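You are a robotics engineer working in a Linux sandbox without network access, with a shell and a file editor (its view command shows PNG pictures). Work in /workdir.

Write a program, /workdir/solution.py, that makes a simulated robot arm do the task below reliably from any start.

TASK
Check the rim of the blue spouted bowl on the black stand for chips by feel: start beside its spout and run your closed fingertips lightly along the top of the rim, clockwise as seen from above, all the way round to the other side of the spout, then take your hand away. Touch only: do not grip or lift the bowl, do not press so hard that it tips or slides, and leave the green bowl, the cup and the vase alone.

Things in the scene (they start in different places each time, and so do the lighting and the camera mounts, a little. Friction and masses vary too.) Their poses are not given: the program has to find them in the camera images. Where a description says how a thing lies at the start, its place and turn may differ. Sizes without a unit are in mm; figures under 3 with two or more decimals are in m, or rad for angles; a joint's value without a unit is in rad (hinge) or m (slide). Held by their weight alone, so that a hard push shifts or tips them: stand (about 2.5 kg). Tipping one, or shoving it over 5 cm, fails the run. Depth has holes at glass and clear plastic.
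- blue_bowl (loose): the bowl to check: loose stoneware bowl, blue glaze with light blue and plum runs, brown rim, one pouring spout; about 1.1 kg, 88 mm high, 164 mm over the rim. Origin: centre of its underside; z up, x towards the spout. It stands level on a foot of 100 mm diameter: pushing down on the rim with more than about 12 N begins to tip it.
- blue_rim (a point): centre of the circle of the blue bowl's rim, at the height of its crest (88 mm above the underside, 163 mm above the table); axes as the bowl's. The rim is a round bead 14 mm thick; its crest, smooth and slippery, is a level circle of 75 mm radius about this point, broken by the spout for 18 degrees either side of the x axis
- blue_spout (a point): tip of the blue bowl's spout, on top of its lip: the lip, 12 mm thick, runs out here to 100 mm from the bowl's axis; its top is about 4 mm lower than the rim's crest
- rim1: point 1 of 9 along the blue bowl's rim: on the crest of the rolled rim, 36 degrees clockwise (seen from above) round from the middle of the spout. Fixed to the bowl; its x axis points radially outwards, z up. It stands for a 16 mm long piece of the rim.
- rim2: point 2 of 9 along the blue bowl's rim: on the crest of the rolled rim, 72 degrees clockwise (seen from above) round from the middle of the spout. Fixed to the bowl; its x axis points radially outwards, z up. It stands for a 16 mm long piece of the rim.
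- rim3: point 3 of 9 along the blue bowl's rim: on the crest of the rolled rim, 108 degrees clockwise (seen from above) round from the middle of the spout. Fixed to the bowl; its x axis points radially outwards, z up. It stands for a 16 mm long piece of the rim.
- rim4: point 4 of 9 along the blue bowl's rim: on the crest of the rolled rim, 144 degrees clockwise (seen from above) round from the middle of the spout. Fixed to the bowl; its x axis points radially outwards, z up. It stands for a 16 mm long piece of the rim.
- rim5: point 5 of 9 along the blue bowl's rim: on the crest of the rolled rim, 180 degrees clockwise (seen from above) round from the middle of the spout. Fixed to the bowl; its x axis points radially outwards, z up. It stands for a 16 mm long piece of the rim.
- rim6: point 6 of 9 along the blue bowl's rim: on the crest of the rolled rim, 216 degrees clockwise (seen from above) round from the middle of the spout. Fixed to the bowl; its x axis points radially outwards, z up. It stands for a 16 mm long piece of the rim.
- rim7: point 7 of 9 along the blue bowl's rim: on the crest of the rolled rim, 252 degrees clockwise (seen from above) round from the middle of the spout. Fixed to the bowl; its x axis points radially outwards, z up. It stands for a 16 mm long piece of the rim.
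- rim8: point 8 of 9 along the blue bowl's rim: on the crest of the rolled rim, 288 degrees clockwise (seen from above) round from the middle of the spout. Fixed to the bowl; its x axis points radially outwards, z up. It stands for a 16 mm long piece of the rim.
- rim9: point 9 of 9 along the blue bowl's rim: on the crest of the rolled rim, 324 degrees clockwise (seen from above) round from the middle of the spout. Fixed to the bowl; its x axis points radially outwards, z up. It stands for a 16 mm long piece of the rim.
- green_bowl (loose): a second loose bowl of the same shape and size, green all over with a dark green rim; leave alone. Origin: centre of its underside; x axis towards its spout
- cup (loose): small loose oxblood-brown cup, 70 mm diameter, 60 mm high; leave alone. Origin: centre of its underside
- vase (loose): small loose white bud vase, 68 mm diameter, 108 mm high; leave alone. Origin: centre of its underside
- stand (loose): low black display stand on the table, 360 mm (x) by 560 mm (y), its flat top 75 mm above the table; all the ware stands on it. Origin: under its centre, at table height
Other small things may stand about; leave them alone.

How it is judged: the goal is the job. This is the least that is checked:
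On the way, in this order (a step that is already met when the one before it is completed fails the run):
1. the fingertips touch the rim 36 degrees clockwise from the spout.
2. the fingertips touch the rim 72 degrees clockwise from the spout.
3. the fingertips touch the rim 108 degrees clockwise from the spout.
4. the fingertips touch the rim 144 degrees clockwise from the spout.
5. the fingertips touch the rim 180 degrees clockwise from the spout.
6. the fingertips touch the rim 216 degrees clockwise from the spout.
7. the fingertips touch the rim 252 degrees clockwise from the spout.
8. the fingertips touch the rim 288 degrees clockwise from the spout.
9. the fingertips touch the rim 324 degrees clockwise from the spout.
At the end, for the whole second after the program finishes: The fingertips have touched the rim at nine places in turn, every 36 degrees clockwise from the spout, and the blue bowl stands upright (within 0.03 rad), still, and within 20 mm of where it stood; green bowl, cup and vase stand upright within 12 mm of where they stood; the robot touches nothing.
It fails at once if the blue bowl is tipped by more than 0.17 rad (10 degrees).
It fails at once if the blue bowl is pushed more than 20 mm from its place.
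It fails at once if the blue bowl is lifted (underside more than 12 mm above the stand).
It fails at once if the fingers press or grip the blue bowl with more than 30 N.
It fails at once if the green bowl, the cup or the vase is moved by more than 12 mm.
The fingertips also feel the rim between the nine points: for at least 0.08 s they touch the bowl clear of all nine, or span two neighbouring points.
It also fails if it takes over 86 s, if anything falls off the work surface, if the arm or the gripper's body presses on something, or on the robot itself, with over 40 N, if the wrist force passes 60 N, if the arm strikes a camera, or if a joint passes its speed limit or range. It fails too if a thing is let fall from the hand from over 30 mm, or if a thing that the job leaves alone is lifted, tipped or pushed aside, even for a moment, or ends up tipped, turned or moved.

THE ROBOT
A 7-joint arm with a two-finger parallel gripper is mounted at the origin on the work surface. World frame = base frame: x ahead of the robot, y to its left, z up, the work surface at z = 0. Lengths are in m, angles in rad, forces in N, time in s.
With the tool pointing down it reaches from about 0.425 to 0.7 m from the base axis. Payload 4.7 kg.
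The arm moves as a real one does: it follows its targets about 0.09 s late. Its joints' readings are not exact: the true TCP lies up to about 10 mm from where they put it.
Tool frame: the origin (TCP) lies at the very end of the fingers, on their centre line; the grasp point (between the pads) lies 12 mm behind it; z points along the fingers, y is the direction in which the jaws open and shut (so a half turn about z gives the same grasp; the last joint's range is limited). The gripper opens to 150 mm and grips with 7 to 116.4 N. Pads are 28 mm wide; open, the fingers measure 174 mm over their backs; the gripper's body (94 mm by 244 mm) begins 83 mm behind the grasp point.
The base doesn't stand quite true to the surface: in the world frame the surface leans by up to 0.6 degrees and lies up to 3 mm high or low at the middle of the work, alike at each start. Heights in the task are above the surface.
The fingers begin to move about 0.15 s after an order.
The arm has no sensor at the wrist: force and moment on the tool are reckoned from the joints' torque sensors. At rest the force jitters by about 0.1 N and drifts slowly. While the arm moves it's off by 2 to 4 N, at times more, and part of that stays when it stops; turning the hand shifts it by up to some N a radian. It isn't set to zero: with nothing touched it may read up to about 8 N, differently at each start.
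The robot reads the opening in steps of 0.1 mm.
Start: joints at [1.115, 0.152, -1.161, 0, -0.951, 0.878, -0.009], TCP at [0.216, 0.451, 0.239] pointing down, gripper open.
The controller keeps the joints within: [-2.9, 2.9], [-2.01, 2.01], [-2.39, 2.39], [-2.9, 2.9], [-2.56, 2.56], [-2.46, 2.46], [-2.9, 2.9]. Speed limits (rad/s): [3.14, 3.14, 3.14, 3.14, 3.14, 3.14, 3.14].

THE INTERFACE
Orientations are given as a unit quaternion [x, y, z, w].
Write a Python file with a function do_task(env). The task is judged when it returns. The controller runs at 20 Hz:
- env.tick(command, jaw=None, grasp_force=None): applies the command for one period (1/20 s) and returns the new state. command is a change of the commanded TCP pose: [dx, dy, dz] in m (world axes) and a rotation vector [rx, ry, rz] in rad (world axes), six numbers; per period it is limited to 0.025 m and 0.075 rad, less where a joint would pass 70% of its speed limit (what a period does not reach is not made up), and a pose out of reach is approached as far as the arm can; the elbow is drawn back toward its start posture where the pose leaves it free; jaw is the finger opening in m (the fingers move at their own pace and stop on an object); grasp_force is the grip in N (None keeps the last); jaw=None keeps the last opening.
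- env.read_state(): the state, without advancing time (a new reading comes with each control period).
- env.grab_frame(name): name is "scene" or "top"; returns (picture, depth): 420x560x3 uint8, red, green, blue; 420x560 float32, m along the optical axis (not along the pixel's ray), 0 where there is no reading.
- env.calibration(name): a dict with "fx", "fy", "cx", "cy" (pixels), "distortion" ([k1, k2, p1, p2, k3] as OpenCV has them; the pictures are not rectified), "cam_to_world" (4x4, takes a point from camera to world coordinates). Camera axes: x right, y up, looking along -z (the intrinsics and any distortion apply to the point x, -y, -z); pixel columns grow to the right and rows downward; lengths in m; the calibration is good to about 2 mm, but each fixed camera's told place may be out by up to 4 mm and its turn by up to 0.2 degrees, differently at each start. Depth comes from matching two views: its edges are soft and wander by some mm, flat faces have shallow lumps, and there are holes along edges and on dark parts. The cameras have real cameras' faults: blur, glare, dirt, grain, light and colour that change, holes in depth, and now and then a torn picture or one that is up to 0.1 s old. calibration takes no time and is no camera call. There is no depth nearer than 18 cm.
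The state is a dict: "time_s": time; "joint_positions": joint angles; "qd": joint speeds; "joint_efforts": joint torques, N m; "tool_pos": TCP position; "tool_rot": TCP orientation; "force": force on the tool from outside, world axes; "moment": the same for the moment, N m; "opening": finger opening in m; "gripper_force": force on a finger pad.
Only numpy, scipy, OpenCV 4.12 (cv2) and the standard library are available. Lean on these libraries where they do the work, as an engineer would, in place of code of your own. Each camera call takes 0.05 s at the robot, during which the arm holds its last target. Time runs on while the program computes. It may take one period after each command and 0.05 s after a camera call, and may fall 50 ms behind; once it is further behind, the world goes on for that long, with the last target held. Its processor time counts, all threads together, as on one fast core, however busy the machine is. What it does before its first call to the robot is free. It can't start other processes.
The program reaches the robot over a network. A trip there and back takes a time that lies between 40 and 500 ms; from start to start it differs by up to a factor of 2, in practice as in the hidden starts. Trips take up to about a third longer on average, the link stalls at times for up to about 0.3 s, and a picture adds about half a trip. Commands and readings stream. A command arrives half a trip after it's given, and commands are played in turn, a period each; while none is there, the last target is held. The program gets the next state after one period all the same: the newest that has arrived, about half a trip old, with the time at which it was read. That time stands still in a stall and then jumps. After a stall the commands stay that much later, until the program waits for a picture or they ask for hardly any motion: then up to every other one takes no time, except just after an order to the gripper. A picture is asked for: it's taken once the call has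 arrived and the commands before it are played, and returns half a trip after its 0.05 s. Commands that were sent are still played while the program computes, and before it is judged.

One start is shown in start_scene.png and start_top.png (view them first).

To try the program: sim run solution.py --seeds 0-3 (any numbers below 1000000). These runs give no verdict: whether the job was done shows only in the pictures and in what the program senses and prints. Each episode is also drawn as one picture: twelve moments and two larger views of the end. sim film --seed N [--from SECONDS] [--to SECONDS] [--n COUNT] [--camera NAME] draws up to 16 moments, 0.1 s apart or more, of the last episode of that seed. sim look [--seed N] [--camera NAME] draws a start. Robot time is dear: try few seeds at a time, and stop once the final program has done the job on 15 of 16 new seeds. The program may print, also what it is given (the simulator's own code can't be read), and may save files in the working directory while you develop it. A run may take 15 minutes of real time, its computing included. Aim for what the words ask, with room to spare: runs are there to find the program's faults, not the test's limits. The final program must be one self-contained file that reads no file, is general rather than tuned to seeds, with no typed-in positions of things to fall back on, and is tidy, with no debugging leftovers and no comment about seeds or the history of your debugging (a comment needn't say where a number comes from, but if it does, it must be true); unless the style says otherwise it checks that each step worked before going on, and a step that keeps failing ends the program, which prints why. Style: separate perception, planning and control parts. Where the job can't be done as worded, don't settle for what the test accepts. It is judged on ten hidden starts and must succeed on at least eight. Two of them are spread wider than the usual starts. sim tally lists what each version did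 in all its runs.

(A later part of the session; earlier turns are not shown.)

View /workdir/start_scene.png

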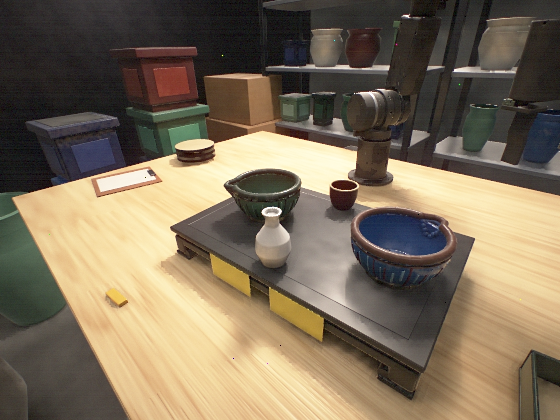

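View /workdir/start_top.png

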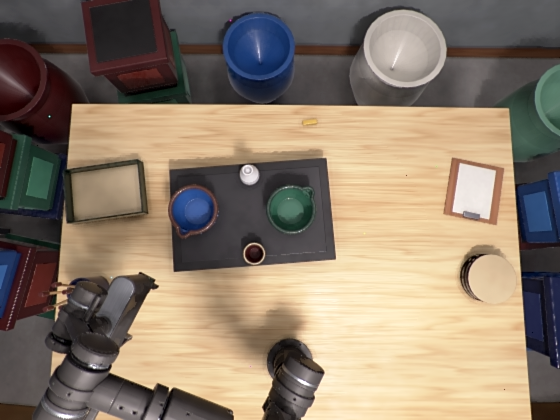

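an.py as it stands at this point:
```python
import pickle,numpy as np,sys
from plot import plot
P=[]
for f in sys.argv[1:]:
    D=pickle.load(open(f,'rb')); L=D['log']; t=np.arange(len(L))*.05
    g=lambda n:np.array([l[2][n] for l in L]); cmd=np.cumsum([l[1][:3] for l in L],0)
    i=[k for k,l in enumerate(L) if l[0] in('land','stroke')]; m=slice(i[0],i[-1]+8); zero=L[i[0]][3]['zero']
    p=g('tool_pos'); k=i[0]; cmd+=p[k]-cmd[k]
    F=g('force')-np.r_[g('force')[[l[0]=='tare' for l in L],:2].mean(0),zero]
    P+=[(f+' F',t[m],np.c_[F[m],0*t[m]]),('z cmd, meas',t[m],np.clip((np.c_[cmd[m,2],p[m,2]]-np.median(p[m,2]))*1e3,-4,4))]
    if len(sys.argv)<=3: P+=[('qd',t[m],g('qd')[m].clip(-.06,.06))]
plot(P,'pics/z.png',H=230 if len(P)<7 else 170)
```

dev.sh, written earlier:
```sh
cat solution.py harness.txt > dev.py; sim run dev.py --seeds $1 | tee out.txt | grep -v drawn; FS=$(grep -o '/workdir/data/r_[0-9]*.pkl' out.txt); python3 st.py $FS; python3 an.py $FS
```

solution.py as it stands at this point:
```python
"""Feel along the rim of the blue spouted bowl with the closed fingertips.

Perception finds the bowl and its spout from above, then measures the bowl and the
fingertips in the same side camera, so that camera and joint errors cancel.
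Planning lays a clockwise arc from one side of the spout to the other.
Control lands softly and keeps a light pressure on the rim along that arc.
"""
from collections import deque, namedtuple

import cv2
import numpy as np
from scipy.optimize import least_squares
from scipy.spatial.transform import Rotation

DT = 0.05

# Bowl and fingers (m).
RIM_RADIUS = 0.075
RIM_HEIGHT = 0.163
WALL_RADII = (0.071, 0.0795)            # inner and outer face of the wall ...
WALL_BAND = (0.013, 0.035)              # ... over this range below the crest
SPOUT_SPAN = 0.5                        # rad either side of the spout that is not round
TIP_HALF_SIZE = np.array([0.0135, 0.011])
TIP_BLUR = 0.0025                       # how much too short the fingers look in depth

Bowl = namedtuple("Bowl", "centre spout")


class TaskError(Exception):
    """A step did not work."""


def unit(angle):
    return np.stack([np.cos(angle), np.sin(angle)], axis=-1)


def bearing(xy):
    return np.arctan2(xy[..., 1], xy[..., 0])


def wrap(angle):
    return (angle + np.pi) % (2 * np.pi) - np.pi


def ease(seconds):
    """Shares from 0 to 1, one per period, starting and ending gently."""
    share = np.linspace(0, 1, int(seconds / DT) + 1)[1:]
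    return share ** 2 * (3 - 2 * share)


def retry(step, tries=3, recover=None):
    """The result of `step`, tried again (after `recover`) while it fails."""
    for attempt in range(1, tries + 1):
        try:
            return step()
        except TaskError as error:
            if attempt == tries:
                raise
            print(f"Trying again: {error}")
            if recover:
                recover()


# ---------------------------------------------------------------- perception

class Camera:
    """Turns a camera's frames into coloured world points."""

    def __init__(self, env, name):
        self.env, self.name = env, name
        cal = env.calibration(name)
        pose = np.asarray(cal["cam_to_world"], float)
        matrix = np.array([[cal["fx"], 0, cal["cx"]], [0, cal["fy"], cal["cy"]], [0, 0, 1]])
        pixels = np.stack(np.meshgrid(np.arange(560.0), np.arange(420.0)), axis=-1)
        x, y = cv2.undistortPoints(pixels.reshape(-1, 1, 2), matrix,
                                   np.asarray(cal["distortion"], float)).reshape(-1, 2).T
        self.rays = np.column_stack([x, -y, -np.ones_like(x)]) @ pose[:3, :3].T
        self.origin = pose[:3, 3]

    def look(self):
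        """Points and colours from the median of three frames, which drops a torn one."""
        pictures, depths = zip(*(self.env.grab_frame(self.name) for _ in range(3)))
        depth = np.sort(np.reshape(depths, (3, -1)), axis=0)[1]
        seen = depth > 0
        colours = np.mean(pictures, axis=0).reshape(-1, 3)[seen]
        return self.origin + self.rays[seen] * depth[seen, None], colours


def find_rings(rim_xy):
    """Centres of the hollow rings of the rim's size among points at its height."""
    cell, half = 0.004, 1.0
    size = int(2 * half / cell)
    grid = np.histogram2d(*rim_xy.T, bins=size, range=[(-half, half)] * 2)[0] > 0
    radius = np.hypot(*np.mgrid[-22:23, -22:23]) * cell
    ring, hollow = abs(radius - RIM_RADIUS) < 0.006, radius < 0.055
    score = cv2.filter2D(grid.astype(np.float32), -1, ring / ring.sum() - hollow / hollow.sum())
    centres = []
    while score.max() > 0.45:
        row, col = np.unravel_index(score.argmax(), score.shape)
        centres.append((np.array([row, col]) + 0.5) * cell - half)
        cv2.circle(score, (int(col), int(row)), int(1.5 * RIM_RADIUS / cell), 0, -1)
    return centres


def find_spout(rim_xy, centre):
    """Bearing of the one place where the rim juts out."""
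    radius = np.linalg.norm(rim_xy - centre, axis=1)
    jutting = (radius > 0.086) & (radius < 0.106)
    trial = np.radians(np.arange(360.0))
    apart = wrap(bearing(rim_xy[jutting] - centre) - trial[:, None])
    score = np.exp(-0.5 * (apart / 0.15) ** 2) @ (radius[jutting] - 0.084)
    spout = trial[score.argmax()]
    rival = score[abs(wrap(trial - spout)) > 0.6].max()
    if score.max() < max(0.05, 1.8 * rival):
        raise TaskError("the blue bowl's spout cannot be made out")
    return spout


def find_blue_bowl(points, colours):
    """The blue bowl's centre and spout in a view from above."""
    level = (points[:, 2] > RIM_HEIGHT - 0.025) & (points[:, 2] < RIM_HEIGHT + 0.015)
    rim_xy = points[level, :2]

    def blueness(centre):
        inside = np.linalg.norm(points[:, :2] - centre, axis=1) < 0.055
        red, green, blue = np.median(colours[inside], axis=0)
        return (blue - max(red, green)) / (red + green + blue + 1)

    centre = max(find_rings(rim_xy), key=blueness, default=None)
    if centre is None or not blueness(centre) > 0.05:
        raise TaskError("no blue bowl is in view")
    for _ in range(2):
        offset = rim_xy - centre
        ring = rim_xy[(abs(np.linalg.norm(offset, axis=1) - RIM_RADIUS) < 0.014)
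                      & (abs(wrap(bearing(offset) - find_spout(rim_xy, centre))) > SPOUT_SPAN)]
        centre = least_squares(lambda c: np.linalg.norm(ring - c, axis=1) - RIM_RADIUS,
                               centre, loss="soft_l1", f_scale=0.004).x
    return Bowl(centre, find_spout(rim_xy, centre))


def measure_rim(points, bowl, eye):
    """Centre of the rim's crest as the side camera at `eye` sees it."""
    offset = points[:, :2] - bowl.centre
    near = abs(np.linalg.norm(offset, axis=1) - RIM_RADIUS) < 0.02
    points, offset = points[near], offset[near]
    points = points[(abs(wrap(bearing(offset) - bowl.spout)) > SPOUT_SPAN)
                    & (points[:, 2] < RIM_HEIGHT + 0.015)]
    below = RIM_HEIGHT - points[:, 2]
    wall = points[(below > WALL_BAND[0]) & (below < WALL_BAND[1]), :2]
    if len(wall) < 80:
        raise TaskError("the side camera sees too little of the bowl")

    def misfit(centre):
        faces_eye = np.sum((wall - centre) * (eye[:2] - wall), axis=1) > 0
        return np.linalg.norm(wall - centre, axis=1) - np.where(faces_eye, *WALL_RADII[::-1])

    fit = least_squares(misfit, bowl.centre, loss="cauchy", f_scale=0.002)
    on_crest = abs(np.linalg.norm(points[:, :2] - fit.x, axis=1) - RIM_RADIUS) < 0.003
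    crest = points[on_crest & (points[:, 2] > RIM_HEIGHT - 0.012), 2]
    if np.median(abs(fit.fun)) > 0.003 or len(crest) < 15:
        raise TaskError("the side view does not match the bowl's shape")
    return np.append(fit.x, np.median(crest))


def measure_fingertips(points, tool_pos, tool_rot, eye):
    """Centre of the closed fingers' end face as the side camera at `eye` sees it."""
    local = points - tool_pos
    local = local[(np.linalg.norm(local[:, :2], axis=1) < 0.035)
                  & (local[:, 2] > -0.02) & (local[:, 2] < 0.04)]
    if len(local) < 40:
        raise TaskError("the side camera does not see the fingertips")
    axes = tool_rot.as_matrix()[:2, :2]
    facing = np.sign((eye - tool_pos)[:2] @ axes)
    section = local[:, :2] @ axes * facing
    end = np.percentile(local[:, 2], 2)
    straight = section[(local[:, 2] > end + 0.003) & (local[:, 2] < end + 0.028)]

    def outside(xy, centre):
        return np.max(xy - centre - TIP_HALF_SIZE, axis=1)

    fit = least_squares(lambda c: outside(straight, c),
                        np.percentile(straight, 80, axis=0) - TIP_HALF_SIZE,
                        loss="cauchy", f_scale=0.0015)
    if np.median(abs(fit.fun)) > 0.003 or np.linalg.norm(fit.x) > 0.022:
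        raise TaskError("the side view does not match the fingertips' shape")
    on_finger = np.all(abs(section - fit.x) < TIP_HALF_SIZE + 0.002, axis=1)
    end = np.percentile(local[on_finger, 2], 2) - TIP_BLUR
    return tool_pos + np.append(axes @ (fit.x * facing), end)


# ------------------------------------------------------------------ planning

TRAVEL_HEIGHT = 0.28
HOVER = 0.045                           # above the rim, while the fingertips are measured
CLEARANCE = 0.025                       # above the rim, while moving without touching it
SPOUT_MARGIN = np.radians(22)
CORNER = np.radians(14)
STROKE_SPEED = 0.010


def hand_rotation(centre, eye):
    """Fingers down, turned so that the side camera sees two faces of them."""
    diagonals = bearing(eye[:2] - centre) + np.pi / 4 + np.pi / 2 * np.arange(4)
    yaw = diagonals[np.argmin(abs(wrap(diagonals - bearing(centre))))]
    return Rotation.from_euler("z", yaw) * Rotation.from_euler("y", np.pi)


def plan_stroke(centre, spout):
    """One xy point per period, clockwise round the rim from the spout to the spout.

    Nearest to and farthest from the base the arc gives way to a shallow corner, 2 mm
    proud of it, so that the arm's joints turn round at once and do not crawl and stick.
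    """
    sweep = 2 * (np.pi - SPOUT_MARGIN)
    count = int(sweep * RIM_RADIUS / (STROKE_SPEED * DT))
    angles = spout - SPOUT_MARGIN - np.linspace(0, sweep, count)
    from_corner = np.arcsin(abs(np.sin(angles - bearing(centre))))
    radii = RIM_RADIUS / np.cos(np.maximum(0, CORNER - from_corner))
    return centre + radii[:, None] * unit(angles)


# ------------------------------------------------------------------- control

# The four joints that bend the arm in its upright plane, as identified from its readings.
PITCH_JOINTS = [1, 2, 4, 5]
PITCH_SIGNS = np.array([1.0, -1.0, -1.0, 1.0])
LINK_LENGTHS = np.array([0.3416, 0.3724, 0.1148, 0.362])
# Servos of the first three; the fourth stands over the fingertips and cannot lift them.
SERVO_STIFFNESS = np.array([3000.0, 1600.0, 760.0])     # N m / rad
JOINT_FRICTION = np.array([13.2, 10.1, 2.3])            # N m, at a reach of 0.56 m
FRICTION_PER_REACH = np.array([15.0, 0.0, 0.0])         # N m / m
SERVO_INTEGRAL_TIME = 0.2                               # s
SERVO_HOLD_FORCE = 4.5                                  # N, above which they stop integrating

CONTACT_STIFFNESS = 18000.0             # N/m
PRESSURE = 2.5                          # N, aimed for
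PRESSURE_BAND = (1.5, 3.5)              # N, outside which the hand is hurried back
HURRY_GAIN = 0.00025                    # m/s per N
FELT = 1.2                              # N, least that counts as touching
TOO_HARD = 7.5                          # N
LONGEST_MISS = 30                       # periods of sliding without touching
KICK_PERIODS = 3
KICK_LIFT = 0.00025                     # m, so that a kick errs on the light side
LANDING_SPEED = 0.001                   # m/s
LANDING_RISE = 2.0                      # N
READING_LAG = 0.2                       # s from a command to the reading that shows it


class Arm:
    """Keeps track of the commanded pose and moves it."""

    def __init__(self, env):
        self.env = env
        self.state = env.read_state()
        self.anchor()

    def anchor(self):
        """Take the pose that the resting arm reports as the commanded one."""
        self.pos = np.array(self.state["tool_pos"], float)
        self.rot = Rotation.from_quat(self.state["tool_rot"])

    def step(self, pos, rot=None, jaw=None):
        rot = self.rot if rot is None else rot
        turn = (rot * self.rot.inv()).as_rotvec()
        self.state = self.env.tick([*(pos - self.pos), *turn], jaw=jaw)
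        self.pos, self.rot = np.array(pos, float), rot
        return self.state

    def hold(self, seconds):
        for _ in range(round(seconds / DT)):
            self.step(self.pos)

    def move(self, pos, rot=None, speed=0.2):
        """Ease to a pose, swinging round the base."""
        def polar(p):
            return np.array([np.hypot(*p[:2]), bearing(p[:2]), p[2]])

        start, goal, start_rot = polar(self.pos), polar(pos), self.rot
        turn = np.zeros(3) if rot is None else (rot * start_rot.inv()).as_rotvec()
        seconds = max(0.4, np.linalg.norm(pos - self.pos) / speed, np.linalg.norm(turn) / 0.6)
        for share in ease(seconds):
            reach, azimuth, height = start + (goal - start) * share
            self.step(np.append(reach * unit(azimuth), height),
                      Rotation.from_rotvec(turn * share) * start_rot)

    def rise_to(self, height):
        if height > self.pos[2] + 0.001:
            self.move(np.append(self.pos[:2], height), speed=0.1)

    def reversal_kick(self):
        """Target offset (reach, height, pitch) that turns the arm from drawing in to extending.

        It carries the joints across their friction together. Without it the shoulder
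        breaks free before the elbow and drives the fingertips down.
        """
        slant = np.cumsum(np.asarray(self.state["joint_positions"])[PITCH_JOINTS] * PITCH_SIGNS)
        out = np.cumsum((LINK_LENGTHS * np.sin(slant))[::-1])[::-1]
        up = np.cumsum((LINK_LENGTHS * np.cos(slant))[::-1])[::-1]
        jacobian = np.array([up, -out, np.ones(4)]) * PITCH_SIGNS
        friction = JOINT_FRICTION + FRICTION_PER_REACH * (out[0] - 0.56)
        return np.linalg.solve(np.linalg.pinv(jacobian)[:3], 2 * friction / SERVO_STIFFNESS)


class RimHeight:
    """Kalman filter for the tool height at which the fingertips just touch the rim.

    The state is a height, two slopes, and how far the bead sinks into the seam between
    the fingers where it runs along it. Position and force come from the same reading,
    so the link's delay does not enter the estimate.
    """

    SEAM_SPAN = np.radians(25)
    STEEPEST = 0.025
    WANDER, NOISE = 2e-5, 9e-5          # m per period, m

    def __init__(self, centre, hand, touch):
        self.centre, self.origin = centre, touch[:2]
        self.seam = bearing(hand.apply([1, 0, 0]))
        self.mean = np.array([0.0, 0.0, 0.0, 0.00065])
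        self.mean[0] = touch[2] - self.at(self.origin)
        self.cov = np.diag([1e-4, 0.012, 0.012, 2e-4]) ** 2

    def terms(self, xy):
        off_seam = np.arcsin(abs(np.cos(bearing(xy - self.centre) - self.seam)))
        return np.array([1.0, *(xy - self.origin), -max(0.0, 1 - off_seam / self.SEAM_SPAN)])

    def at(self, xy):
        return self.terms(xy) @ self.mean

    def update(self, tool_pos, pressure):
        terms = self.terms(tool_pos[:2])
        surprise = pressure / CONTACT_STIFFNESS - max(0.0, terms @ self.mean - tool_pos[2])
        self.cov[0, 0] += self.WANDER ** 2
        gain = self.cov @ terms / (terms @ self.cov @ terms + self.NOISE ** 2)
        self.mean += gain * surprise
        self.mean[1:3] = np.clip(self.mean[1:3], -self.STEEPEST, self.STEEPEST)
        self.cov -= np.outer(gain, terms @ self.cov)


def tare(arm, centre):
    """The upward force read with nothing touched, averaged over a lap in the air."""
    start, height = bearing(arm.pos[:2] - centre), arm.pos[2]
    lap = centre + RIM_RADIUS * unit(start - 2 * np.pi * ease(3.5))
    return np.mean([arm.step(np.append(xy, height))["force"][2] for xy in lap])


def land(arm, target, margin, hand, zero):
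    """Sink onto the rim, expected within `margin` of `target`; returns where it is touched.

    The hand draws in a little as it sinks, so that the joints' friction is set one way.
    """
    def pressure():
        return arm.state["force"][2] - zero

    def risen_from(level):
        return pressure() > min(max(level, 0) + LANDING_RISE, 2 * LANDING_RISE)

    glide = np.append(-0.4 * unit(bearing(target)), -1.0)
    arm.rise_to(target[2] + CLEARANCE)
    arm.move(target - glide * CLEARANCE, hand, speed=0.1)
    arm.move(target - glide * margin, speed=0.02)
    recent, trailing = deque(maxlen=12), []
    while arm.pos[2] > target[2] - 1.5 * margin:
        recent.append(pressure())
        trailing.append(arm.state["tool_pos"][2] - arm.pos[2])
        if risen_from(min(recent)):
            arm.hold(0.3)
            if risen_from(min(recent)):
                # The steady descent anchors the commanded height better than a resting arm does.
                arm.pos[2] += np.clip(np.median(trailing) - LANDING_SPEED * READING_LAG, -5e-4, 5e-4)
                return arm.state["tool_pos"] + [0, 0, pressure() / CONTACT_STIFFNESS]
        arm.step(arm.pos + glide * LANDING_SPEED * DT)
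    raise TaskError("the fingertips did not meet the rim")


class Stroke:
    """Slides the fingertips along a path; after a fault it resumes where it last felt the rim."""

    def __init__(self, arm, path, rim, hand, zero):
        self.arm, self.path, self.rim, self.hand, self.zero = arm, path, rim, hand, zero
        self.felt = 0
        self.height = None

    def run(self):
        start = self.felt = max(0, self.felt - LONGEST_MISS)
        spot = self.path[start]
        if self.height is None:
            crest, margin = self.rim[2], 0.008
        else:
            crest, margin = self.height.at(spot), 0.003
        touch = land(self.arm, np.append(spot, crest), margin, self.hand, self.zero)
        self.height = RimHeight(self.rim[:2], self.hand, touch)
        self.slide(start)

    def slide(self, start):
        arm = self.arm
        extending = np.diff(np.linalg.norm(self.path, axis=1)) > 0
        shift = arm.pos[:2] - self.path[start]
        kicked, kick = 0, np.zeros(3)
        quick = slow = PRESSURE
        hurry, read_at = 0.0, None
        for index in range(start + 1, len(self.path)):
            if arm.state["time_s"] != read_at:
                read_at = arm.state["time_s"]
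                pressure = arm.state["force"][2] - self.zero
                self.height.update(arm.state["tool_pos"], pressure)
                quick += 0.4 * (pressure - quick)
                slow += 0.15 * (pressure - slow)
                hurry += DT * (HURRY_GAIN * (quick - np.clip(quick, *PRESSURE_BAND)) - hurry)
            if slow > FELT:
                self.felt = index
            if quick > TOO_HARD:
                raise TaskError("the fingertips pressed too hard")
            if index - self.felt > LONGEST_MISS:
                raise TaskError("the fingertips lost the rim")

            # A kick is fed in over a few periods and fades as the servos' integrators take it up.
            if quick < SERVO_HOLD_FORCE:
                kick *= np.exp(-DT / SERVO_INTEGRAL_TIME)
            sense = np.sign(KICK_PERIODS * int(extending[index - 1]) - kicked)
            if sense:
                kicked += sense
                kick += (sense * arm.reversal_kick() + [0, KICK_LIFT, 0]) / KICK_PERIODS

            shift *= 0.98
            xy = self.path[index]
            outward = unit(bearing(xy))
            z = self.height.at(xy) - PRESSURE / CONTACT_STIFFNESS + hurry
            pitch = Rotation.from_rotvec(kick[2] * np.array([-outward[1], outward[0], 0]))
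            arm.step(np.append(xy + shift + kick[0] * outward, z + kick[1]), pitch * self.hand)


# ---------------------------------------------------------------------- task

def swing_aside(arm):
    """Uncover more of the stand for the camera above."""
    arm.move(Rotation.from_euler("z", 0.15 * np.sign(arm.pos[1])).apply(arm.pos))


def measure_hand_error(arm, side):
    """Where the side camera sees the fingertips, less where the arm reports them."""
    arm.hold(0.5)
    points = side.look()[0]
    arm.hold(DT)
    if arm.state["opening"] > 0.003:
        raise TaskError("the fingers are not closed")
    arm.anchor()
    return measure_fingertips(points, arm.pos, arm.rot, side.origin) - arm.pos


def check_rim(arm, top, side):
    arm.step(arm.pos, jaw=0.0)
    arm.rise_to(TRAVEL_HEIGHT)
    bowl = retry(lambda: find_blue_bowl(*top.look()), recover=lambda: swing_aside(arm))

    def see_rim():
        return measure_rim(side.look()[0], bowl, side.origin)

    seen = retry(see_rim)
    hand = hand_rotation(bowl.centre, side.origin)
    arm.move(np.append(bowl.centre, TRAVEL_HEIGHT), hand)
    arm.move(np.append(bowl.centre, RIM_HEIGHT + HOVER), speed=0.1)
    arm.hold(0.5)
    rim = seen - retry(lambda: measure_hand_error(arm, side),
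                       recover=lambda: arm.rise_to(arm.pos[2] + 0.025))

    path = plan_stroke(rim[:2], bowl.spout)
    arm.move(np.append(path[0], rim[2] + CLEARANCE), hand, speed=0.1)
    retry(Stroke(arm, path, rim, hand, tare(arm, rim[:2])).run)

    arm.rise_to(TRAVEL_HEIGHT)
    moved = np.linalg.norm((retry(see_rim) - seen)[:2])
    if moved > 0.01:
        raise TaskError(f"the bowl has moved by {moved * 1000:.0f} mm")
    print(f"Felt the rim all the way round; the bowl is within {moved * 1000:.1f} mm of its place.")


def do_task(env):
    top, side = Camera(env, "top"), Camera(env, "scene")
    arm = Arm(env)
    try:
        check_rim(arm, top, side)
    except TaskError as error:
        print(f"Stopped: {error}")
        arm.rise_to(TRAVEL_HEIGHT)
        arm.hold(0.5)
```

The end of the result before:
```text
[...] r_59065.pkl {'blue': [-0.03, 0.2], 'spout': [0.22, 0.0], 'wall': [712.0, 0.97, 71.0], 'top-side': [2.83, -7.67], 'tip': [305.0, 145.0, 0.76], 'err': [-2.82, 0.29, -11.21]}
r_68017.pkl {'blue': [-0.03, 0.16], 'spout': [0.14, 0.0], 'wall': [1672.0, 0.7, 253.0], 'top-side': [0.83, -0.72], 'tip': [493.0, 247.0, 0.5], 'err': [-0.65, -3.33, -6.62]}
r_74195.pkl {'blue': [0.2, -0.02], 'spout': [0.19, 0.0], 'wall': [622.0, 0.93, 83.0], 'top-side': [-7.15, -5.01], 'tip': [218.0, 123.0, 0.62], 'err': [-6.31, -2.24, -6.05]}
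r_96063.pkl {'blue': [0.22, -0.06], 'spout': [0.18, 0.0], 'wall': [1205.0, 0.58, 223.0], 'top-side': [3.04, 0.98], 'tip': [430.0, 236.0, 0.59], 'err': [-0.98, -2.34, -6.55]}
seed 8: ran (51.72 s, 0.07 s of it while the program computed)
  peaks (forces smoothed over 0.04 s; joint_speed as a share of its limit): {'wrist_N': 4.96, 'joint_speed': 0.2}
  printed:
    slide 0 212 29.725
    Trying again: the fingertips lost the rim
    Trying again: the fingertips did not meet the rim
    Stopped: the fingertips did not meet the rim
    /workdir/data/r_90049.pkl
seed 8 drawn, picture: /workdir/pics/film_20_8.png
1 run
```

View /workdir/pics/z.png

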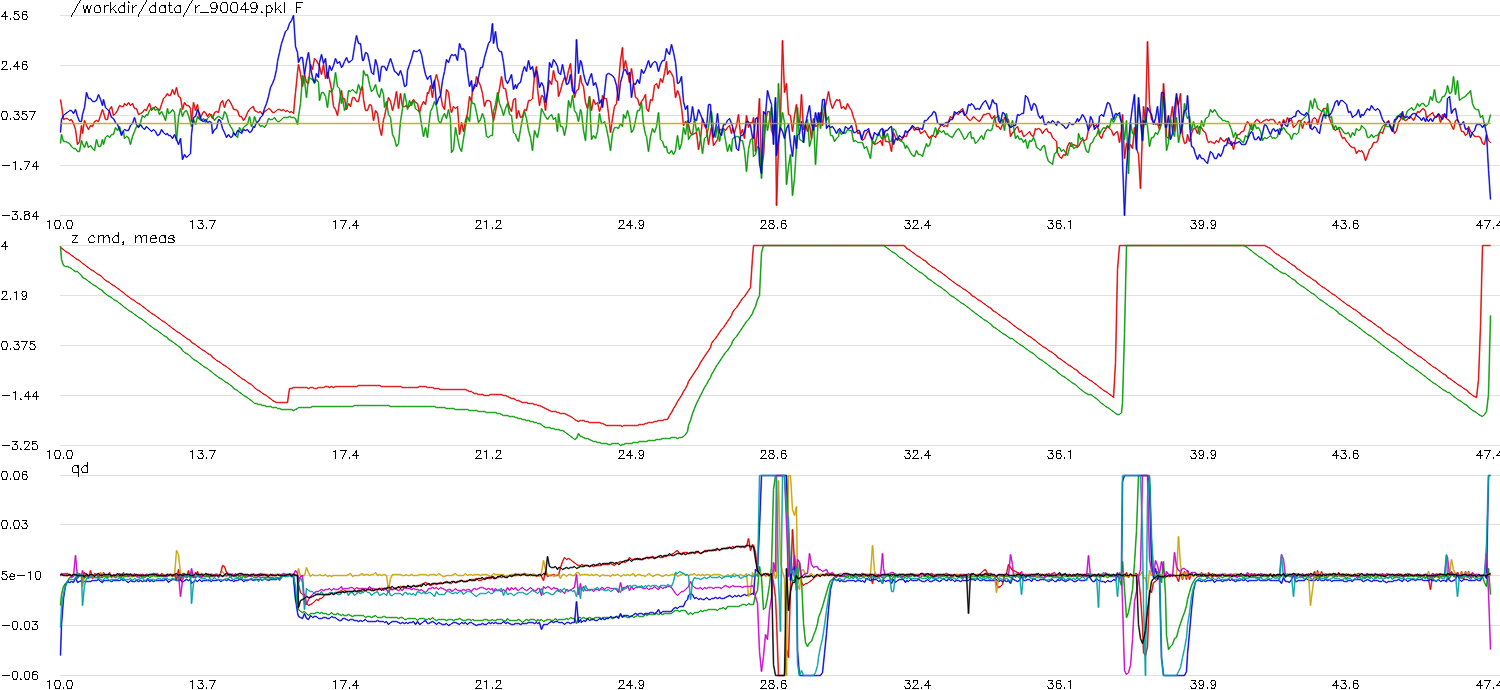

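```bash
cd /workdir; python3 - <<'E'
s=open('solution.py').read()
def rep(a,b):
    global s
    assert s.count(a)==1,a
    s=s.replace(a,b)
rep('''        self.felt = 0
        self.height = None
''','''        self.felt, self.crest = 0, rim[2]
        self.height = None
''')
rep('''        spot = self.path[start]
        if self.height is None:
            crest, margin = self.rim[2], 0.008
        else:
            crest, margin = self.height.at(spot), 0.003
        touch = land(self.arm, np.append(spot, crest), margin, self.hand, self.zero)
''','''        margin = MARGIN_SEEN if self.height is None else MARGIN_FELT
        touch = land(self.arm, np.append(self.path[start], self.crest), margin, self.hand, self.zero)
''')
rep('''            if slow > FELT:
                self.felt = index
''','''            if min(quick, slow) > FELT:
                self.felt, self.crest = index, arm.state["tool_pos"][2]
''')
rep("target[2] - 1.5 * margin","target[2] - SEARCH_DEPTH")
rep("LANDING_SPEED = 0.001 ","MARGIN_SEEN, MARGIN_FELT = 0.008, 0.003  # m, doubt about the rim's height when landing\nSEARCH_DEPTH = 0.012                    # m\nLANDING_SPEED = 0.001 ")
rep("max(0.05, 1.8 * rival)","max(0.04, 2 * rival)")
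open('solution.py','w').write(s)
f=open('fault.py').read()
open('fault.py','w').write(s+f[f.index('\n_slide = '):])
E
sim run fault.py --seeds 8 | tee out.txt; FS=$(grep -o '/workdir/data/r_[0-9]*.pkl' out.txt); python3 an.py $FS
```

View /workdir/pics/z.png

```bash
cd /workdir; cat solution.py
```

```text
seed 8: ran (77.95 s, 0.05 s of it while the program computed)
  peaks (forces smoothed over 0.04 s; joint_speed as a share of its limit): {'wrist_N': 4.75, 'joint_speed': 0.2}
  printed:
    slide 0 207 29.2583
    Trying again: the fingertips lost the rim
    slide 177 538 53.1083
    Trying again: injected
    slide 508 826 74.9083
    Felt the rim all the way round; the bowl is within 0.3 mm of its place.
    /workdir/data/r_90049.pkl
seed 8 drawn, picture: /workdir/pics/film_21_8.png
1 run
```

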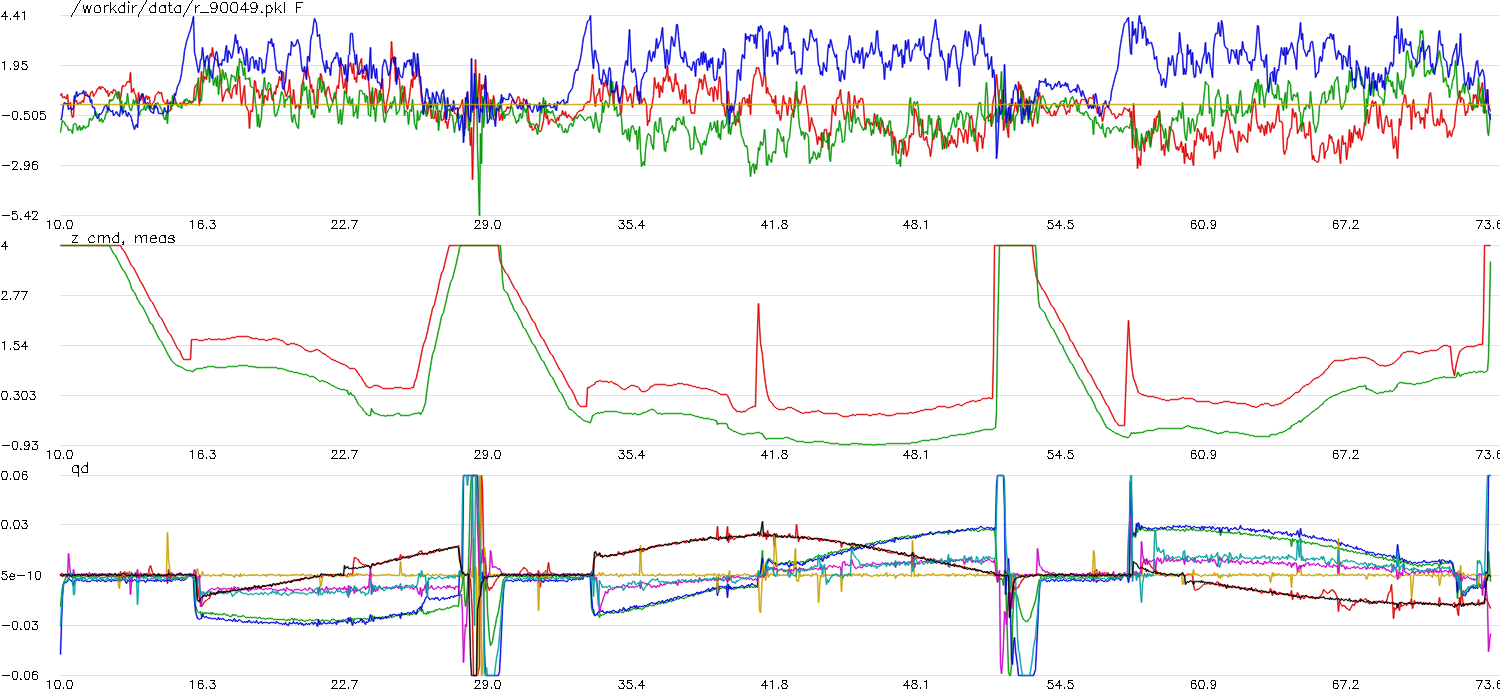

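```text
"""Feel along the rim of the blue spouted bowl with the closed fingertips.

Perception finds the bowl and its spout from above, then measures the bowl and the
fingertips in the same side camera, so that camera and joint errors cancel.
Planning lays a clockwise arc from one side of the spout to the other.
Control lands softly and keeps a light pressure on the rim along that arc.
"""
from collections import deque, namedtuple

import cv2
import numpy as np
from scipy.optimize import least_squares
from scipy.spatial.transform import Rotation

DT = 0.05

# Bowl and fingers (m).
RIM_RADIUS = 0.075
RIM_HEIGHT = 0.163
WALL_RADII = (0.071, 0.0795)            # inner and outer face of the wall ...
WALL_BAND = (0.013, 0.035)              # ... over this range below the crest
SPOUT_SPAN = 0.5                        # rad either side of the spout that is not round
TIP_HALF_SIZE = np.array([0.0135, 0.011])
TIP_BLUR = 0.0025                       # how much too short the fingers look in depth

Bowl = namedtuple("Bowl", "centre spout")


class TaskError(Exception):
    """A step did not work."""


def unit(angle):
    return np.stack([np.cos(angle), np.sin(angle)], axis=-1)


def bearing(xy):
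    return np.arctan2(xy[..., 1], xy[..., 0])


def wrap(angle):
    return (angle + np.pi) % (2 * np.pi) - np.pi


def ease(seconds):
    """Shares from 0 to 1, one per period, starting and ending gently."""
    share = np.linspace(0, 1, int(seconds / DT) + 1)[1:]
    return share ** 2 * (3 - 2 * share)


def retry(step, tries=3, recover=None):
    """The result of `step`, tried again (after `recover`) while it fails."""
    for attempt in range(1, tries + 1):
        try:
            return step()
        except TaskError as error:
            if attempt == tries:
                raise
            print(f"Trying again: {error}")
            if recover:
                recover()


# ---------------------------------------------------------------- perception

class Camera:
    """Turns a camera's frames into coloured world points."""

    def __init__(self, env, name):
        self.env, self.name = env, name
        cal = env.calibration(name)
        pose = np.asarray(cal["cam_to_world"], float)
        matrix = np.array([[cal["fx"], 0, cal["cx"]], [0, cal["fy"], cal["cy"]], [0, 0, 1]])
        pixels = np.stack(np.meshgrid(np.arange(560.0), np.arange(420.0)), axis=-1)
        x, y = cv2.undistortPoints(pixels.reshape(-1, 1, 2), matrix,
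                                   np.asarray(cal["distortion"], float)).reshape(-1, 2).T
        self.rays = np.column_stack([x, -y, -np.ones_like(x)]) @ pose[:3, :3].T
        self.origin = pose[:3, 3]

    def look(self):
        """Points and colours from the median of three frames, which drops a torn one."""
        pictures, depths = zip(*(self.env.grab_frame(self.name) for _ in range(3)))
        depth = np.sort(np.reshape(depths, (3, -1)), axis=0)[1]
        seen = depth > 0
        colours = np.mean(pictures, axis=0).reshape(-1, 3)[seen]
        return self.origin + self.rays[seen] * depth[seen, None], colours


def find_rings(rim_xy):
    """Centres of the hollow rings of the rim's size among points at its height."""
    cell, half = 0.004, 1.0
    size = int(2 * half / cell)
    grid = np.histogram2d(*rim_xy.T, bins=size, range=[(-half, half)] * 2)[0] > 0
    radius = np.hypot(*np.mgrid[-22:23, -22:23]) * cell
    ring, hollow = abs(radius - RIM_RADIUS) < 0.006, radius < 0.055
    score = cv2.filter2D(grid.astype(np.float32), -1, ring / ring.sum() - hollow / hollow.sum())
    centres = []
    while score.max() > 0.45:
        row, col = np.unravel_index(score.argmax(), score.shape)
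        centres.append((np.array([row, col]) + 0.5) * cell - half)
        cv2.circle(score, (int(col), int(row)), int(1.5 * RIM_RADIUS / cell), 0, -1)
    return centres


def find_spout(rim_xy, centre):
    """Bearing of the one place where the rim juts out."""
    radius = np.linalg.norm(rim_xy - centre, axis=1)
    jutting = (radius > 0.086) & (radius < 0.106)
    trial = np.radians(np.arange(360.0))
    apart = wrap(bearing(rim_xy[jutting] - centre) - trial[:, None])
    score = np.exp(-0.5 * (apart / 0.15) ** 2) @ (radius[jutting] - 0.084)
    spout = trial[score.argmax()]
    rival = score[abs(wrap(trial - spout)) > 0.6].max()
    if score.max() < max(0.04, 2 * rival):
        raise TaskError("the blue bowl's spout cannot be made out")
    return spout


def find_blue_bowl(points, colours):
    """The blue bowl's centre and spout in a view from above."""
    level = (points[:, 2] > RIM_HEIGHT - 0.025) & (points[:, 2] < RIM_HEIGHT + 0.015)
    rim_xy = points[level, :2]

    def blueness(centre):
        inside = np.linalg.norm(points[:, :2] - centre, axis=1) < 0.055
        red, green, blue = np.median(colours[inside], axis=0)
        return (blue - max(red, green)) / (red + green + blue + 1)

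    centre = max(find_rings(rim_xy), key=blueness, default=None)
    if centre is None or not blueness(centre) > 0.05:
        raise TaskError("no blue bowl is in view")
    for _ in range(2):
        offset = rim_xy - centre
        ring = rim_xy[(abs(np.linalg.norm(offset, axis=1) - RIM_RADIUS) < 0.014)
                      & (abs(wrap(bearing(offset) - find_spout(rim_xy, centre))) > SPOUT_SPAN)]
        centre = least_squares(lambda c: np.linalg.norm(ring - c, axis=1) - RIM_RADIUS,
                               centre, loss="soft_l1", f_scale=0.004).x
    return Bowl(centre, find_spout(rim_xy, centre))


def measure_rim(points, bowl, eye):
    """Centre of the rim's crest as the side camera at `eye` sees it."""
    offset = points[:, :2] - bowl.centre
    near = abs(np.linalg.norm(offset, axis=1) - RIM_RADIUS) < 0.02
    points, offset = points[near], offset[near]
    points = points[(abs(wrap(bearing(offset) - bowl.spout)) > SPOUT_SPAN)
                    & (points[:, 2] < RIM_HEIGHT + 0.015)]
    below = RIM_HEIGHT - points[:, 2]
    wall = points[(below > WALL_BAND[0]) & (below < WALL_BAND[1]), :2]
    if len(wall) < 80:
        raise TaskError("the side camera sees too little of the bowl")

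    def misfit(centre):
        faces_eye = np.sum((wall - centre) * (eye[:2] - wall), axis=1) > 0
        return np.linalg.norm(wall - centre, axis=1) - np.where(faces_eye, *WALL_RADII[::-1])

    fit = least_squares(misfit, bowl.centre, loss="cauchy", f_scale=0.002)
    on_crest = abs(np.linalg.norm(points[:, :2] - fit.x, axis=1) - RIM_RADIUS) < 0.003
    crest = points[on_crest & (points[:, 2] > RIM_HEIGHT - 0.012), 2]
    if np.median(abs(fit.fun)) > 0.003 or len(crest) < 15:
        raise TaskError("the side view does not match the bowl's shape")
    return np.append(fit.x, np.median(crest))


def measure_fingertips(points, tool_pos, tool_rot, eye):
    """Centre of the closed fingers' end face as the side camera at `eye` sees it."""
    local = points - tool_pos
    local = local[(np.linalg.norm(local[:, :2], axis=1) < 0.035)
                  & (local[:, 2] > -0.02) & (local[:, 2] < 0.04)]
    if len(local) < 40:
        raise TaskError("the side camera does not see the fingertips")
    axes = tool_rot.as_matrix()[:2, :2]
    facing = np.sign((eye - tool_pos)[:2] @ axes)
    section = local[:, :2] @ axes * facing
    end = np.percentile(local[:, 2], 2)
    straight = section[(local[:, 2] > end + 0.003) & (local[:, 2] < end + 0.028)]

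    def outside(xy, centre):
        return np.max(xy - centre - TIP_HALF_SIZE, axis=1)

    fit = least_squares(lambda c: outside(straight, c),
                        np.percentile(straight, 80, axis=0) - TIP_HALF_SIZE,
                        loss="cauchy", f_scale=0.0015)
    if np.median(abs(fit.fun)) > 0.003 or np.linalg.norm(fit.x) > 0.022:
        raise TaskError("the side view does not match the fingertips' shape")
    on_finger = np.all(abs(section - fit.x) < TIP_HALF_SIZE + 0.002, axis=1)
    end = np.percentile(local[on_finger, 2], 2) - TIP_BLUR
    return tool_pos + np.append(axes @ (fit.x * facing), end)


# ------------------------------------------------------------------ planning

TRAVEL_HEIGHT = 0.28
HOVER = 0.045                           # above the rim, while the fingertips are measured
CLEARANCE = 0.025                       # above the rim, while moving without touching it
SPOUT_MARGIN = np.radians(22)
CORNER = np.radians(14)
STROKE_SPEED = 0.010


def hand_rotation(centre, eye):
    """Fingers down, turned so that the side camera sees two faces of them."""
    diagonals = bearing(eye[:2] - centre) + np.pi / 4 + np.pi / 2 * np.arange(4)
    yaw = diagonals[np.argmin(abs(wrap(diagonals - bearing(centre))))]
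    return Rotation.from_euler("z", yaw) * Rotation.from_euler("y", np.pi)


def plan_stroke(centre, spout):
    """One xy point per period, clockwise round the rim from the spout to the spout.

    Nearest to and farthest from the base the arc gives way to a shallow corner, 2 mm
    proud of it, so that the arm's joints turn round at once and do not crawl and stick.
    """
    sweep = 2 * (np.pi - SPOUT_MARGIN)
    count = int(sweep * RIM_RADIUS / (STROKE_SPEED * DT))
    angles = spout - SPOUT_MARGIN - np.linspace(0, sweep, count)
    from_corner = np.arcsin(abs(np.sin(angles - bearing(centre))))
    radii = RIM_RADIUS / np.cos(np.maximum(0, CORNER - from_corner))
    return centre + radii[:, None] * unit(angles)


# ------------------------------------------------------------------- control

# The four joints that bend the arm in its upright plane, as identified from its readings.
PITCH_JOINTS = [1, 2, 4, 5]
PITCH_SIGNS = np.array([1.0, -1.0, -1.0, 1.0])
LINK_LENGTHS = np.array([0.3416, 0.3724, 0.1148, 0.362])
# Servos of the first three; the fourth stands over the fingertips and cannot lift them.
SERVO_STIFFNESS = np.array([3000.0, 1600.0, 760.0])     # N m / rad
JOINT_FRICTION = np.array([13.2, 10.1, 2.3])            # N m, at a reach of 0.56 m
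FRICTION_PER_REACH = np.array([15.0, 0.0, 0.0])         # N m / m
SERVO_INTEGRAL_TIME = 0.2                               # s
SERVO_HOLD_FORCE = 4.5                                  # N, above which they stop integrating

CONTACT_STIFFNESS = 18000.0             # N/m
PRESSURE = 2.5                          # N, aimed for
PRESSURE_BAND = (1.5, 3.5)              # N, outside which the hand is hurried back
HURRY_GAIN = 0.00025                    # m/s per N
FELT = 1.2                              # N, least that counts as touching
TOO_HARD = 7.5                          # N
LONGEST_MISS = 30                       # periods of sliding without touching
KICK_PERIODS = 3
KICK_LIFT = 0.00025                     # m, so that a kick errs on the light side
MARGIN_SEEN, MARGIN_FELT = 0.008, 0.003  # m, doubt about the rim's height when landing
SEARCH_DEPTH = 0.012                    # m
LANDING_SPEED = 0.001                   # m/s
LANDING_RISE = 2.0                      # N
READING_LAG = 0.2                       # s from a command to the reading that shows it


class Arm:
    """Keeps track of the commanded pose and moves it."""

    def __init__(self, env):
        self.env = env
        self.state = env.read_state()
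        self.anchor()

    def anchor(self):
        """Take the pose that the resting arm reports as the commanded one."""
        self.pos = np.array(self.state["tool_pos"], float)
        self.rot = Rotation.from_quat(self.state["tool_rot"])

    def step(self, pos, rot=None, jaw=None):
        rot = self.rot if rot is None else rot
        turn = (rot * self.rot.inv()).as_rotvec()
        self.state = self.env.tick([*(pos - self.pos), *turn], jaw=jaw)
        self.pos, self.rot = np.array(pos, float), rot
        return self.state

    def hold(self, seconds):
        for _ in range(round(seconds / DT)):
            self.step(self.pos)

    def move(self, pos, rot=None, speed=0.2):
        """Ease to a pose, swinging round the base."""
        def polar(p):
            return np.array([np.hypot(*p[:2]), bearing(p[:2]), p[2]])

        start, goal, start_rot = polar(self.pos), polar(pos), self.rot
        turn = np.zeros(3) if rot is None else (rot * start_rot.inv()).as_rotvec()
        seconds = max(0.4, np.linalg.norm(pos - self.pos) / speed, np.linalg.norm(turn) / 0.6)
        for share in ease(seconds):
            reach, azimuth, height = start + (goal - start) * share
            self.step(np.append(reach * unit(azimuth), height),
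                      Rotation.from_rotvec(turn * share) * start_rot)

    def rise_to(self, height):
        if height > self.pos[2] + 0.001:
            self.move(np.append(self.pos[:2], height), speed=0.1)

    def reversal_kick(self):
        """Target offset (reach, height, pitch) that turns the arm from drawing in to extending.

        It carries the joints across their friction together. Without it the shoulder
        breaks free before the elbow and drives the fingertips down.
        """
        slant = np.cumsum(np.asarray(self.state["joint_positions"])[PITCH_JOINTS] * PITCH_SIGNS)
        out = np.cumsum((LINK_LENGTHS * np.sin(slant))[::-1])[::-1]
        up = np.cumsum((LINK_LENGTHS * np.cos(slant))[::-1])[::-1]
        jacobian = np.array([up, -out, np.ones(4)]) * PITCH_SIGNS
        friction = JOINT_FRICTION + FRICTION_PER_REACH * (out[0] - 0.56)
        return np.linalg.solve(np.linalg.pinv(jacobian)[:3], 2 * friction / SERVO_STIFFNESS)


class RimHeight:
    """Kalman filter for the tool height at which the fingertips just touch the rim.

    The state is a height, two slopes, and how far the bead sinks into the seam between
    the fingers where it runs along it. Position and force come from the same reading,
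    so the link's delay does not enter the estimate.
    """

    SEAM_SPAN = np.radians(25)
    STEEPEST = 0.025
    WANDER, NOISE = 2e-5, 9e-5          # m per period, m

    def __init__(self, centre, hand, touch):
        self.centre, self.origin = centre, touch[:2]
        self.seam = bearing(hand.apply([1, 0, 0]))
        self.mean = np.array([0.0, 0.0, 0.0, 0.00065])
        self.mean[0] = touch[2] - self.at(self.origin)
        self.cov = np.diag([1e-4, 0.012, 0.012, 2e-4]) ** 2

    def terms(self, xy):
        off_seam = np.arcsin(abs(np.cos(bearing(xy - self.centre) - self.seam)))
        return np.array([1.0, *(xy - self.origin), -max(0.0, 1 - off_seam / self.SEAM_SPAN)])

    def at(self, xy):
        return self.terms(xy) @ self.mean

    def update(self, tool_pos, pressure):
        terms = self.terms(tool_pos[:2])
        surprise = pressure / CONTACT_STIFFNESS - max(0.0, terms @ self.mean - tool_pos[2])
        self.cov[0, 0] += self.WANDER ** 2
        gain = self.cov @ terms / (terms @ self.cov @ terms + self.NOISE ** 2)
        self.mean += gain * surprise
        self.mean[1:3] = np.clip(self.mean[1:3], -self.STEEPEST, self.STEEPEST)
        self.cov -= np.outer(gain, terms @ self.cov)


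def tare(arm, centre):
    """The upward force read with nothing touched, averaged over a lap in the air."""
    start, height = bearing(arm.pos[:2] - centre), arm.pos[2]
    lap = centre + RIM_RADIUS * unit(start - 2 * np.pi * ease(3.5))
    return np.mean([arm.step(np.append(xy, height))["force"][2] for xy in lap])


def land(arm, target, margin, hand, zero):
    """Sink onto the rim, expected within `margin` of `target`; returns where it is touched.

    The hand draws in a little as it sinks, so that the joints' friction is set one way.
    """
    def pressure():
        return arm.state["force"][2] - zero

    def risen_from(level):
        return pressure() > min(max(level, 0) + LANDING_RISE, 2 * LANDING_RISE)

    glide = np.append(-0.4 * unit(bearing(target)), -1.0)
    arm.rise_to(target[2] + CLEARANCE)
    arm.move(target - glide * CLEARANCE, hand, speed=0.1)
    arm.move(target - glide * margin, speed=0.02)
    recent, trailing = deque(maxlen=12), []
    while arm.pos[2] > target[2] - SEARCH_DEPTH:
        recent.append(pressure())
        trailing.append(arm.state["tool_pos"][2] - arm.pos[2])
        if risen_from(min(recent)):
            arm.hold(0.3)
            if risen_from(min(recent)):
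                # The steady descent anchors the commanded height better than a resting arm does.
                arm.pos[2] += np.clip(np.median(trailing) - LANDING_SPEED * READING_LAG, -5e-4, 5e-4)
                return arm.state["tool_pos"] + [0, 0, pressure() / CONTACT_STIFFNESS]
        arm.step(arm.pos + glide * LANDING_SPEED * DT)
    raise TaskError("the fingertips did not meet the rim")


class Stroke:
    """Slides the fingertips along a path; after a fault it resumes where it last felt the rim."""

    def __init__(self, arm, path, rim, hand, zero):
        self.arm, self.path, self.rim, self.hand, self.zero = arm, path, rim, hand, zero
        self.felt, self.crest = 0, rim[2]
        self.height = None

    def run(self):
        start = self.felt = max(0, self.felt - LONGEST_MISS)
        margin = MARGIN_SEEN if self.height is None else MARGIN_FELT
        touch = land(self.arm, np.append(self.path[start], self.crest), margin, self.hand, self.zero)
        self.height = RimHeight(self.rim[:2], self.hand, touch)
        self.slide(start)

    def slide(self, start):
        arm = self.arm
        extending = np.diff(np.linalg.norm(self.path, axis=1)) > 0
        shift = arm.pos[:2] - self.path[start]
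        kicked, kick = 0, np.zeros(3)
        quick = slow = PRESSURE
        hurry, read_at = 0.0, None
        for index in range(start + 1, len(self.path)):
            if arm.state["time_s"] != read_at:
                read_at = arm.state["time_s"]
                pressure = arm.state["force"][2] - self.zero
                self.height.update(arm.state["tool_pos"], pressure)
                quick += 0.4 * (pressure - quick)
                slow += 0.15 * (pressure - slow)
                hurry += DT * (HURRY_GAIN * (quick - np.clip(quick, *PRESSURE_BAND)) - hurry)
            if min(quick, slow) > FELT:
                self.felt, self.crest = index, arm.state["tool_pos"][2]
            if quick > TOO_HARD:
                raise TaskError("the fingertips pressed too hard")
            if index - self.felt > LONGEST_MISS:
                raise TaskError("the fingertips lost the rim")

            # A kick is fed in over a few periods and fades as the servos' integrators take it up.
            if quick < SERVO_HOLD_FORCE:
                kick *= np.exp(-DT / SERVO_INTEGRAL_TIME)
            sense = np.sign(KICK_PERIODS * int(extending[index - 1]) - kicked)
            if sense:
                kicked += sense
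                kick += (sense * arm.reversal_kick() + [0, KICK_LIFT, 0]) / KICK_PERIODS

            shift *= 0.98
            xy = self.path[index]
            outward = unit(bearing(xy))
            z = self.height.at(xy) - PRESSURE / CONTACT_STIFFNESS + hurry
            pitch = Rotation.from_rotvec(kick[2] * np.array([-outward[1], outward[0], 0]))
            arm.step(np.append(xy + shift + kick[0] * outward, z + kick[1]), pitch * self.hand)


# ---------------------------------------------------------------------- task

def swing_aside(arm):
    """Uncover more of the stand for the camera above."""
    arm.move(Rotation.from_euler("z", 0.15 * np.sign(arm.pos[1])).apply(arm.pos))


def measure_hand_error(arm, side):
    """Where the side camera sees the fingertips, less where the arm reports them."""
    arm.hold(0.5)
    points = side.look()[0]
    arm.hold(DT)
    if arm.state["opening"] > 0.003:
        raise TaskError("the fingers are not closed")
    arm.anchor()
    return measure_fingertips(points, arm.pos, arm.rot, side.origin) - arm.pos


def check_rim(arm, top, side):
    arm.step(arm.pos, jaw=0.0)
    arm.rise_to(TRAVEL_HEIGHT)
    bowl = retry(lambda: find_blue_bowl(*top.look()), recover=lambda: swing_aside(arm))

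    def see_rim():
        return measure_rim(side.look()[0], bowl, side.origin)

    seen = retry(see_rim)
    hand = hand_rotation(bowl.centre, side.origin)
    arm.move(np.append(bowl.centre, TRAVEL_HEIGHT), hand)
    arm.move(np.append(bowl.centre, RIM_HEIGHT + HOVER), speed=0.1)
    arm.hold(0.5)
    rim = seen - retry(lambda: measure_hand_error(arm, side),
                       recover=lambda: arm.rise_to(arm.pos[2] + 0.025))

    path = plan_stroke(rim[:2], bowl.spout)
    arm.move(np.append(path[0], rim[2] + CLEARANCE), hand, speed=0.1)
    retry(Stroke(arm, path, rim, hand, tare(arm, rim[:2])).run)

    arm.rise_to(TRAVEL_HEIGHT)
    moved = np.linalg.norm((retry(see_rim) - seen)[:2])
    if moved > 0.01:
        raise TaskError(f"the bowl has moved by {moved * 1000:.0f} mm")
    print(f"Felt the rim all the way round; the bowl is within {moved * 1000:.1f} mm of its place.")


def do_task(env):
    top, side = Camera(env, "top"), Camera(env, "scene")
    arm = Arm(env)
    try:
        check_rim(arm, top, side)
    except TaskError as error:
        print(f"Stopped: {error}")
        arm.rise_to(TRAVEL_HEIGHT)
        arm.hold(0.5)
```

```bash
cd /workdir; python3 - <<'E'
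s=open('solution.py').read()
def rep(a,b):
    global s
    assert s.count(a)==1,a
    s=s.replace(a,b)
rep('"""Points and colours from the median of three frames, which drops a torn one."""','"""Points and colours from three frames; the median depth drops a torn one."""')
rep("PRESSURE = 2.5 ","PRESSURE = 2.8 ");rep("(1.5, 3.5)","(1.8, 3.8)")
rep('''end + 0.028)]
''','''end + 0.028)]
    if len(straight) < 20:
        raise TaskError("the side camera sees too little of the fingertips")
''')
rep("MARGIN_SEEN, MARGIN_FELT = 0.008, 0.003  # m, doubt about the rim's height when landing\n","MARGIN_SEEN = 0.008                     # m, doubt about the rim's height as seen ...\nMARGIN_FELT = 0.003                     # ... and as felt\n")
rep("LANDING_RISE = 2.0                      # N\n","LANDING_RISE = 2.0                      # N of quick rise that mark the touch\n")
rep('''        touch = land(self.arm, np.append(self.path[start], self.crest), margin, self.hand, self.zero)
''','''        target = np.append(self.path[start], self.crest)
        touch = land(self.arm, target, margin, self.hand, self.zero)
''')
rep('''                arm.pos[2] += np.clip(np.median(trailing) - LANDING_SPEED * READING_LAG, -5e-4, 5e-4)
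''','''                offset = np.median(trailing) - LANDING_SPEED * READING_LAG
                arm.pos[2] += np.clip(offset, -0.0005, 0.0005)
''')
rep('''        self.seam = bearing(hand.apply([1, 0, 0]))
''','''        self.seam = bearing(hand.apply([1, 0, 0]))
''')
rep('''        shift = arm.pos[:2] - self.path[start]
        kicked, kick = 0, np.zeros(3)
        quick = slow = PRESSURE
''','''        shift = arm.pos[:2] - self.path[start]      # left by the landing; fades away
        kicked, kick = 0, np.zeros(3)
        quick = slow = PRESSURE                     # the pressure, smoothed less and more
''')
open('solution.py','w').write(s)
E
md5sum solution.py; sh dev.sh 100-105; cp out.txt out1.txt
```

```text
1c8e3dbf7f21f9cbb5a5939ea6907f83  solution.py
seed 100: ran (63.41 s, 0.12 s of it while the program computed)
  peaks (forces smoothed over 0.04 s; joint_speed as a share of its limit): {'wrist_N': 4.85, 'joint_speed': 0.19}
  printed:
    Felt the rim all the way round; the bowl is within 0.4 mm of its place.
    /workdir/data/r_85060.pkl
seed 101: ran (65.29 s, 0.17 s of it while the program computed)
  peaks (forces smoothed over 0.04 s; joint_speed as a share of its limit): {'wrist_N': 13.35, 'joint_speed': 0.23}
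  printed:
    Felt the rim all the way round; the bowl is within 0.5 mm of its place.
    /workdir/data/r_74199.pkl
seed 102: ran (66.48 s, 0.12 s of it while the program computed)
  peaks (forces smoothed over 0.04 s; joint_speed as a share of its limit): {'wrist_N': 5.75, 'joint_speed': 0.21}
  printed:
    Felt the rim all the way round; the bowl is within 0.2 mm of its place.
    /workdir/data/r_67128.pkl
seed 103: ran (65.84 s, 0.12 s of it while the program computed)
  peaks (forces smoothed over 0.04 s; joint_speed as a share of its limit): {'wrist_N': 6.41, 'joint_speed': 0.19}
  printed:
    Felt the rim all the way round; the bowl is within 0.3 mm of its place.
    /workdir/data/r_79337.pkl
seed 104: ran (64.31 s, 0.16 s of it while the program computed)
  peaks (forces smoothed over 0.04 s; joint_speed as a share of its limit): {'wrist_N': 6.44, 'joint_speed': 0.19}
  printed:
    Felt the rim all the way round; the bowl is within 0.1 mm of its place.
    /workdir/data/r_92259.pkl
seed 105: ran (64.2 s, 0.11 s of it while the program computed)
  peaks (forces smoothed over 0.04 s; joint_speed as a share of its limit): {'wrist_N': 4.92, 'joint_speed': 0.22}
  printed:
    Felt the rim all the way round; the bowl is within 0.6 mm of its place.
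    /workdir/data/r_63226.pkl
6 run
r_85060.pkl reach 0.527 az   31 spout  -32 | ang 22-336 | land dz +1.5 z 167.9| Fz 3.0+-0.9 max 5.1 | low 1% longest 1.5mm | min pt 2.3 | r 74.3-77.5 | zero after -0.2 [ 0.0099 -0.0028  0.0007]
r_74199.pkl reach 0.565 az  -10 spout  129 | ang 22-337 | land dz +1.2 z 169.7| Fz 3.0+-0.8 max 5.9 | low 1% longest 2.5mm | min pt 2.6 | r 73.8-77.3 | zero after -0.1 [ 0.0123 -0.008   0.0007]
r_67128.pkl reach 0.517 az  -24 spout -142 | ang 22-335 | land dz +0.3 z 170.4| Fz 2.8+-0.8 max 5.7 | low 1% longest 1.5mm | min pt 2.3 | r 73.9-77.7 | zero after -0.9 [ 0.0107 -0.0094  0.0003]
r_79337.pkl reach 0.544 az    1 spout   12 | ang 22-336 | land dz +0.5 z 171.2| Fz 3.0+-0.8 max 4.8 | low 1% longest 2.5mm | min pt 2.4 | r 73.7-77.7 | zero after -0.8 [ 0.0115 -0.0076  0.0008]
r_92259.pkl reach 0.541 az   34 spout   62 | ang 22-336 | land dz +0.1 z 167.4| Fz 2.6+-0.8 max 5.0 | low 1% longest 3.5mm | min pt 2.0 | r 73.8-77.5 | zero after -0.3 [ 0.0099 -0.0031  0.0007]
r_63226.pkl reach 0.589 az  -10 spout  -23 | ang 21-337 | land dz +2.3 z 172.4| Fz 2.8+-0.8 max 5.0 | low 1% longest 2.5mm | min pt 2.3 | r 72.9-77.3 | zero after -0.1 [ 0.0114 -0.0084  0.0004]
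```

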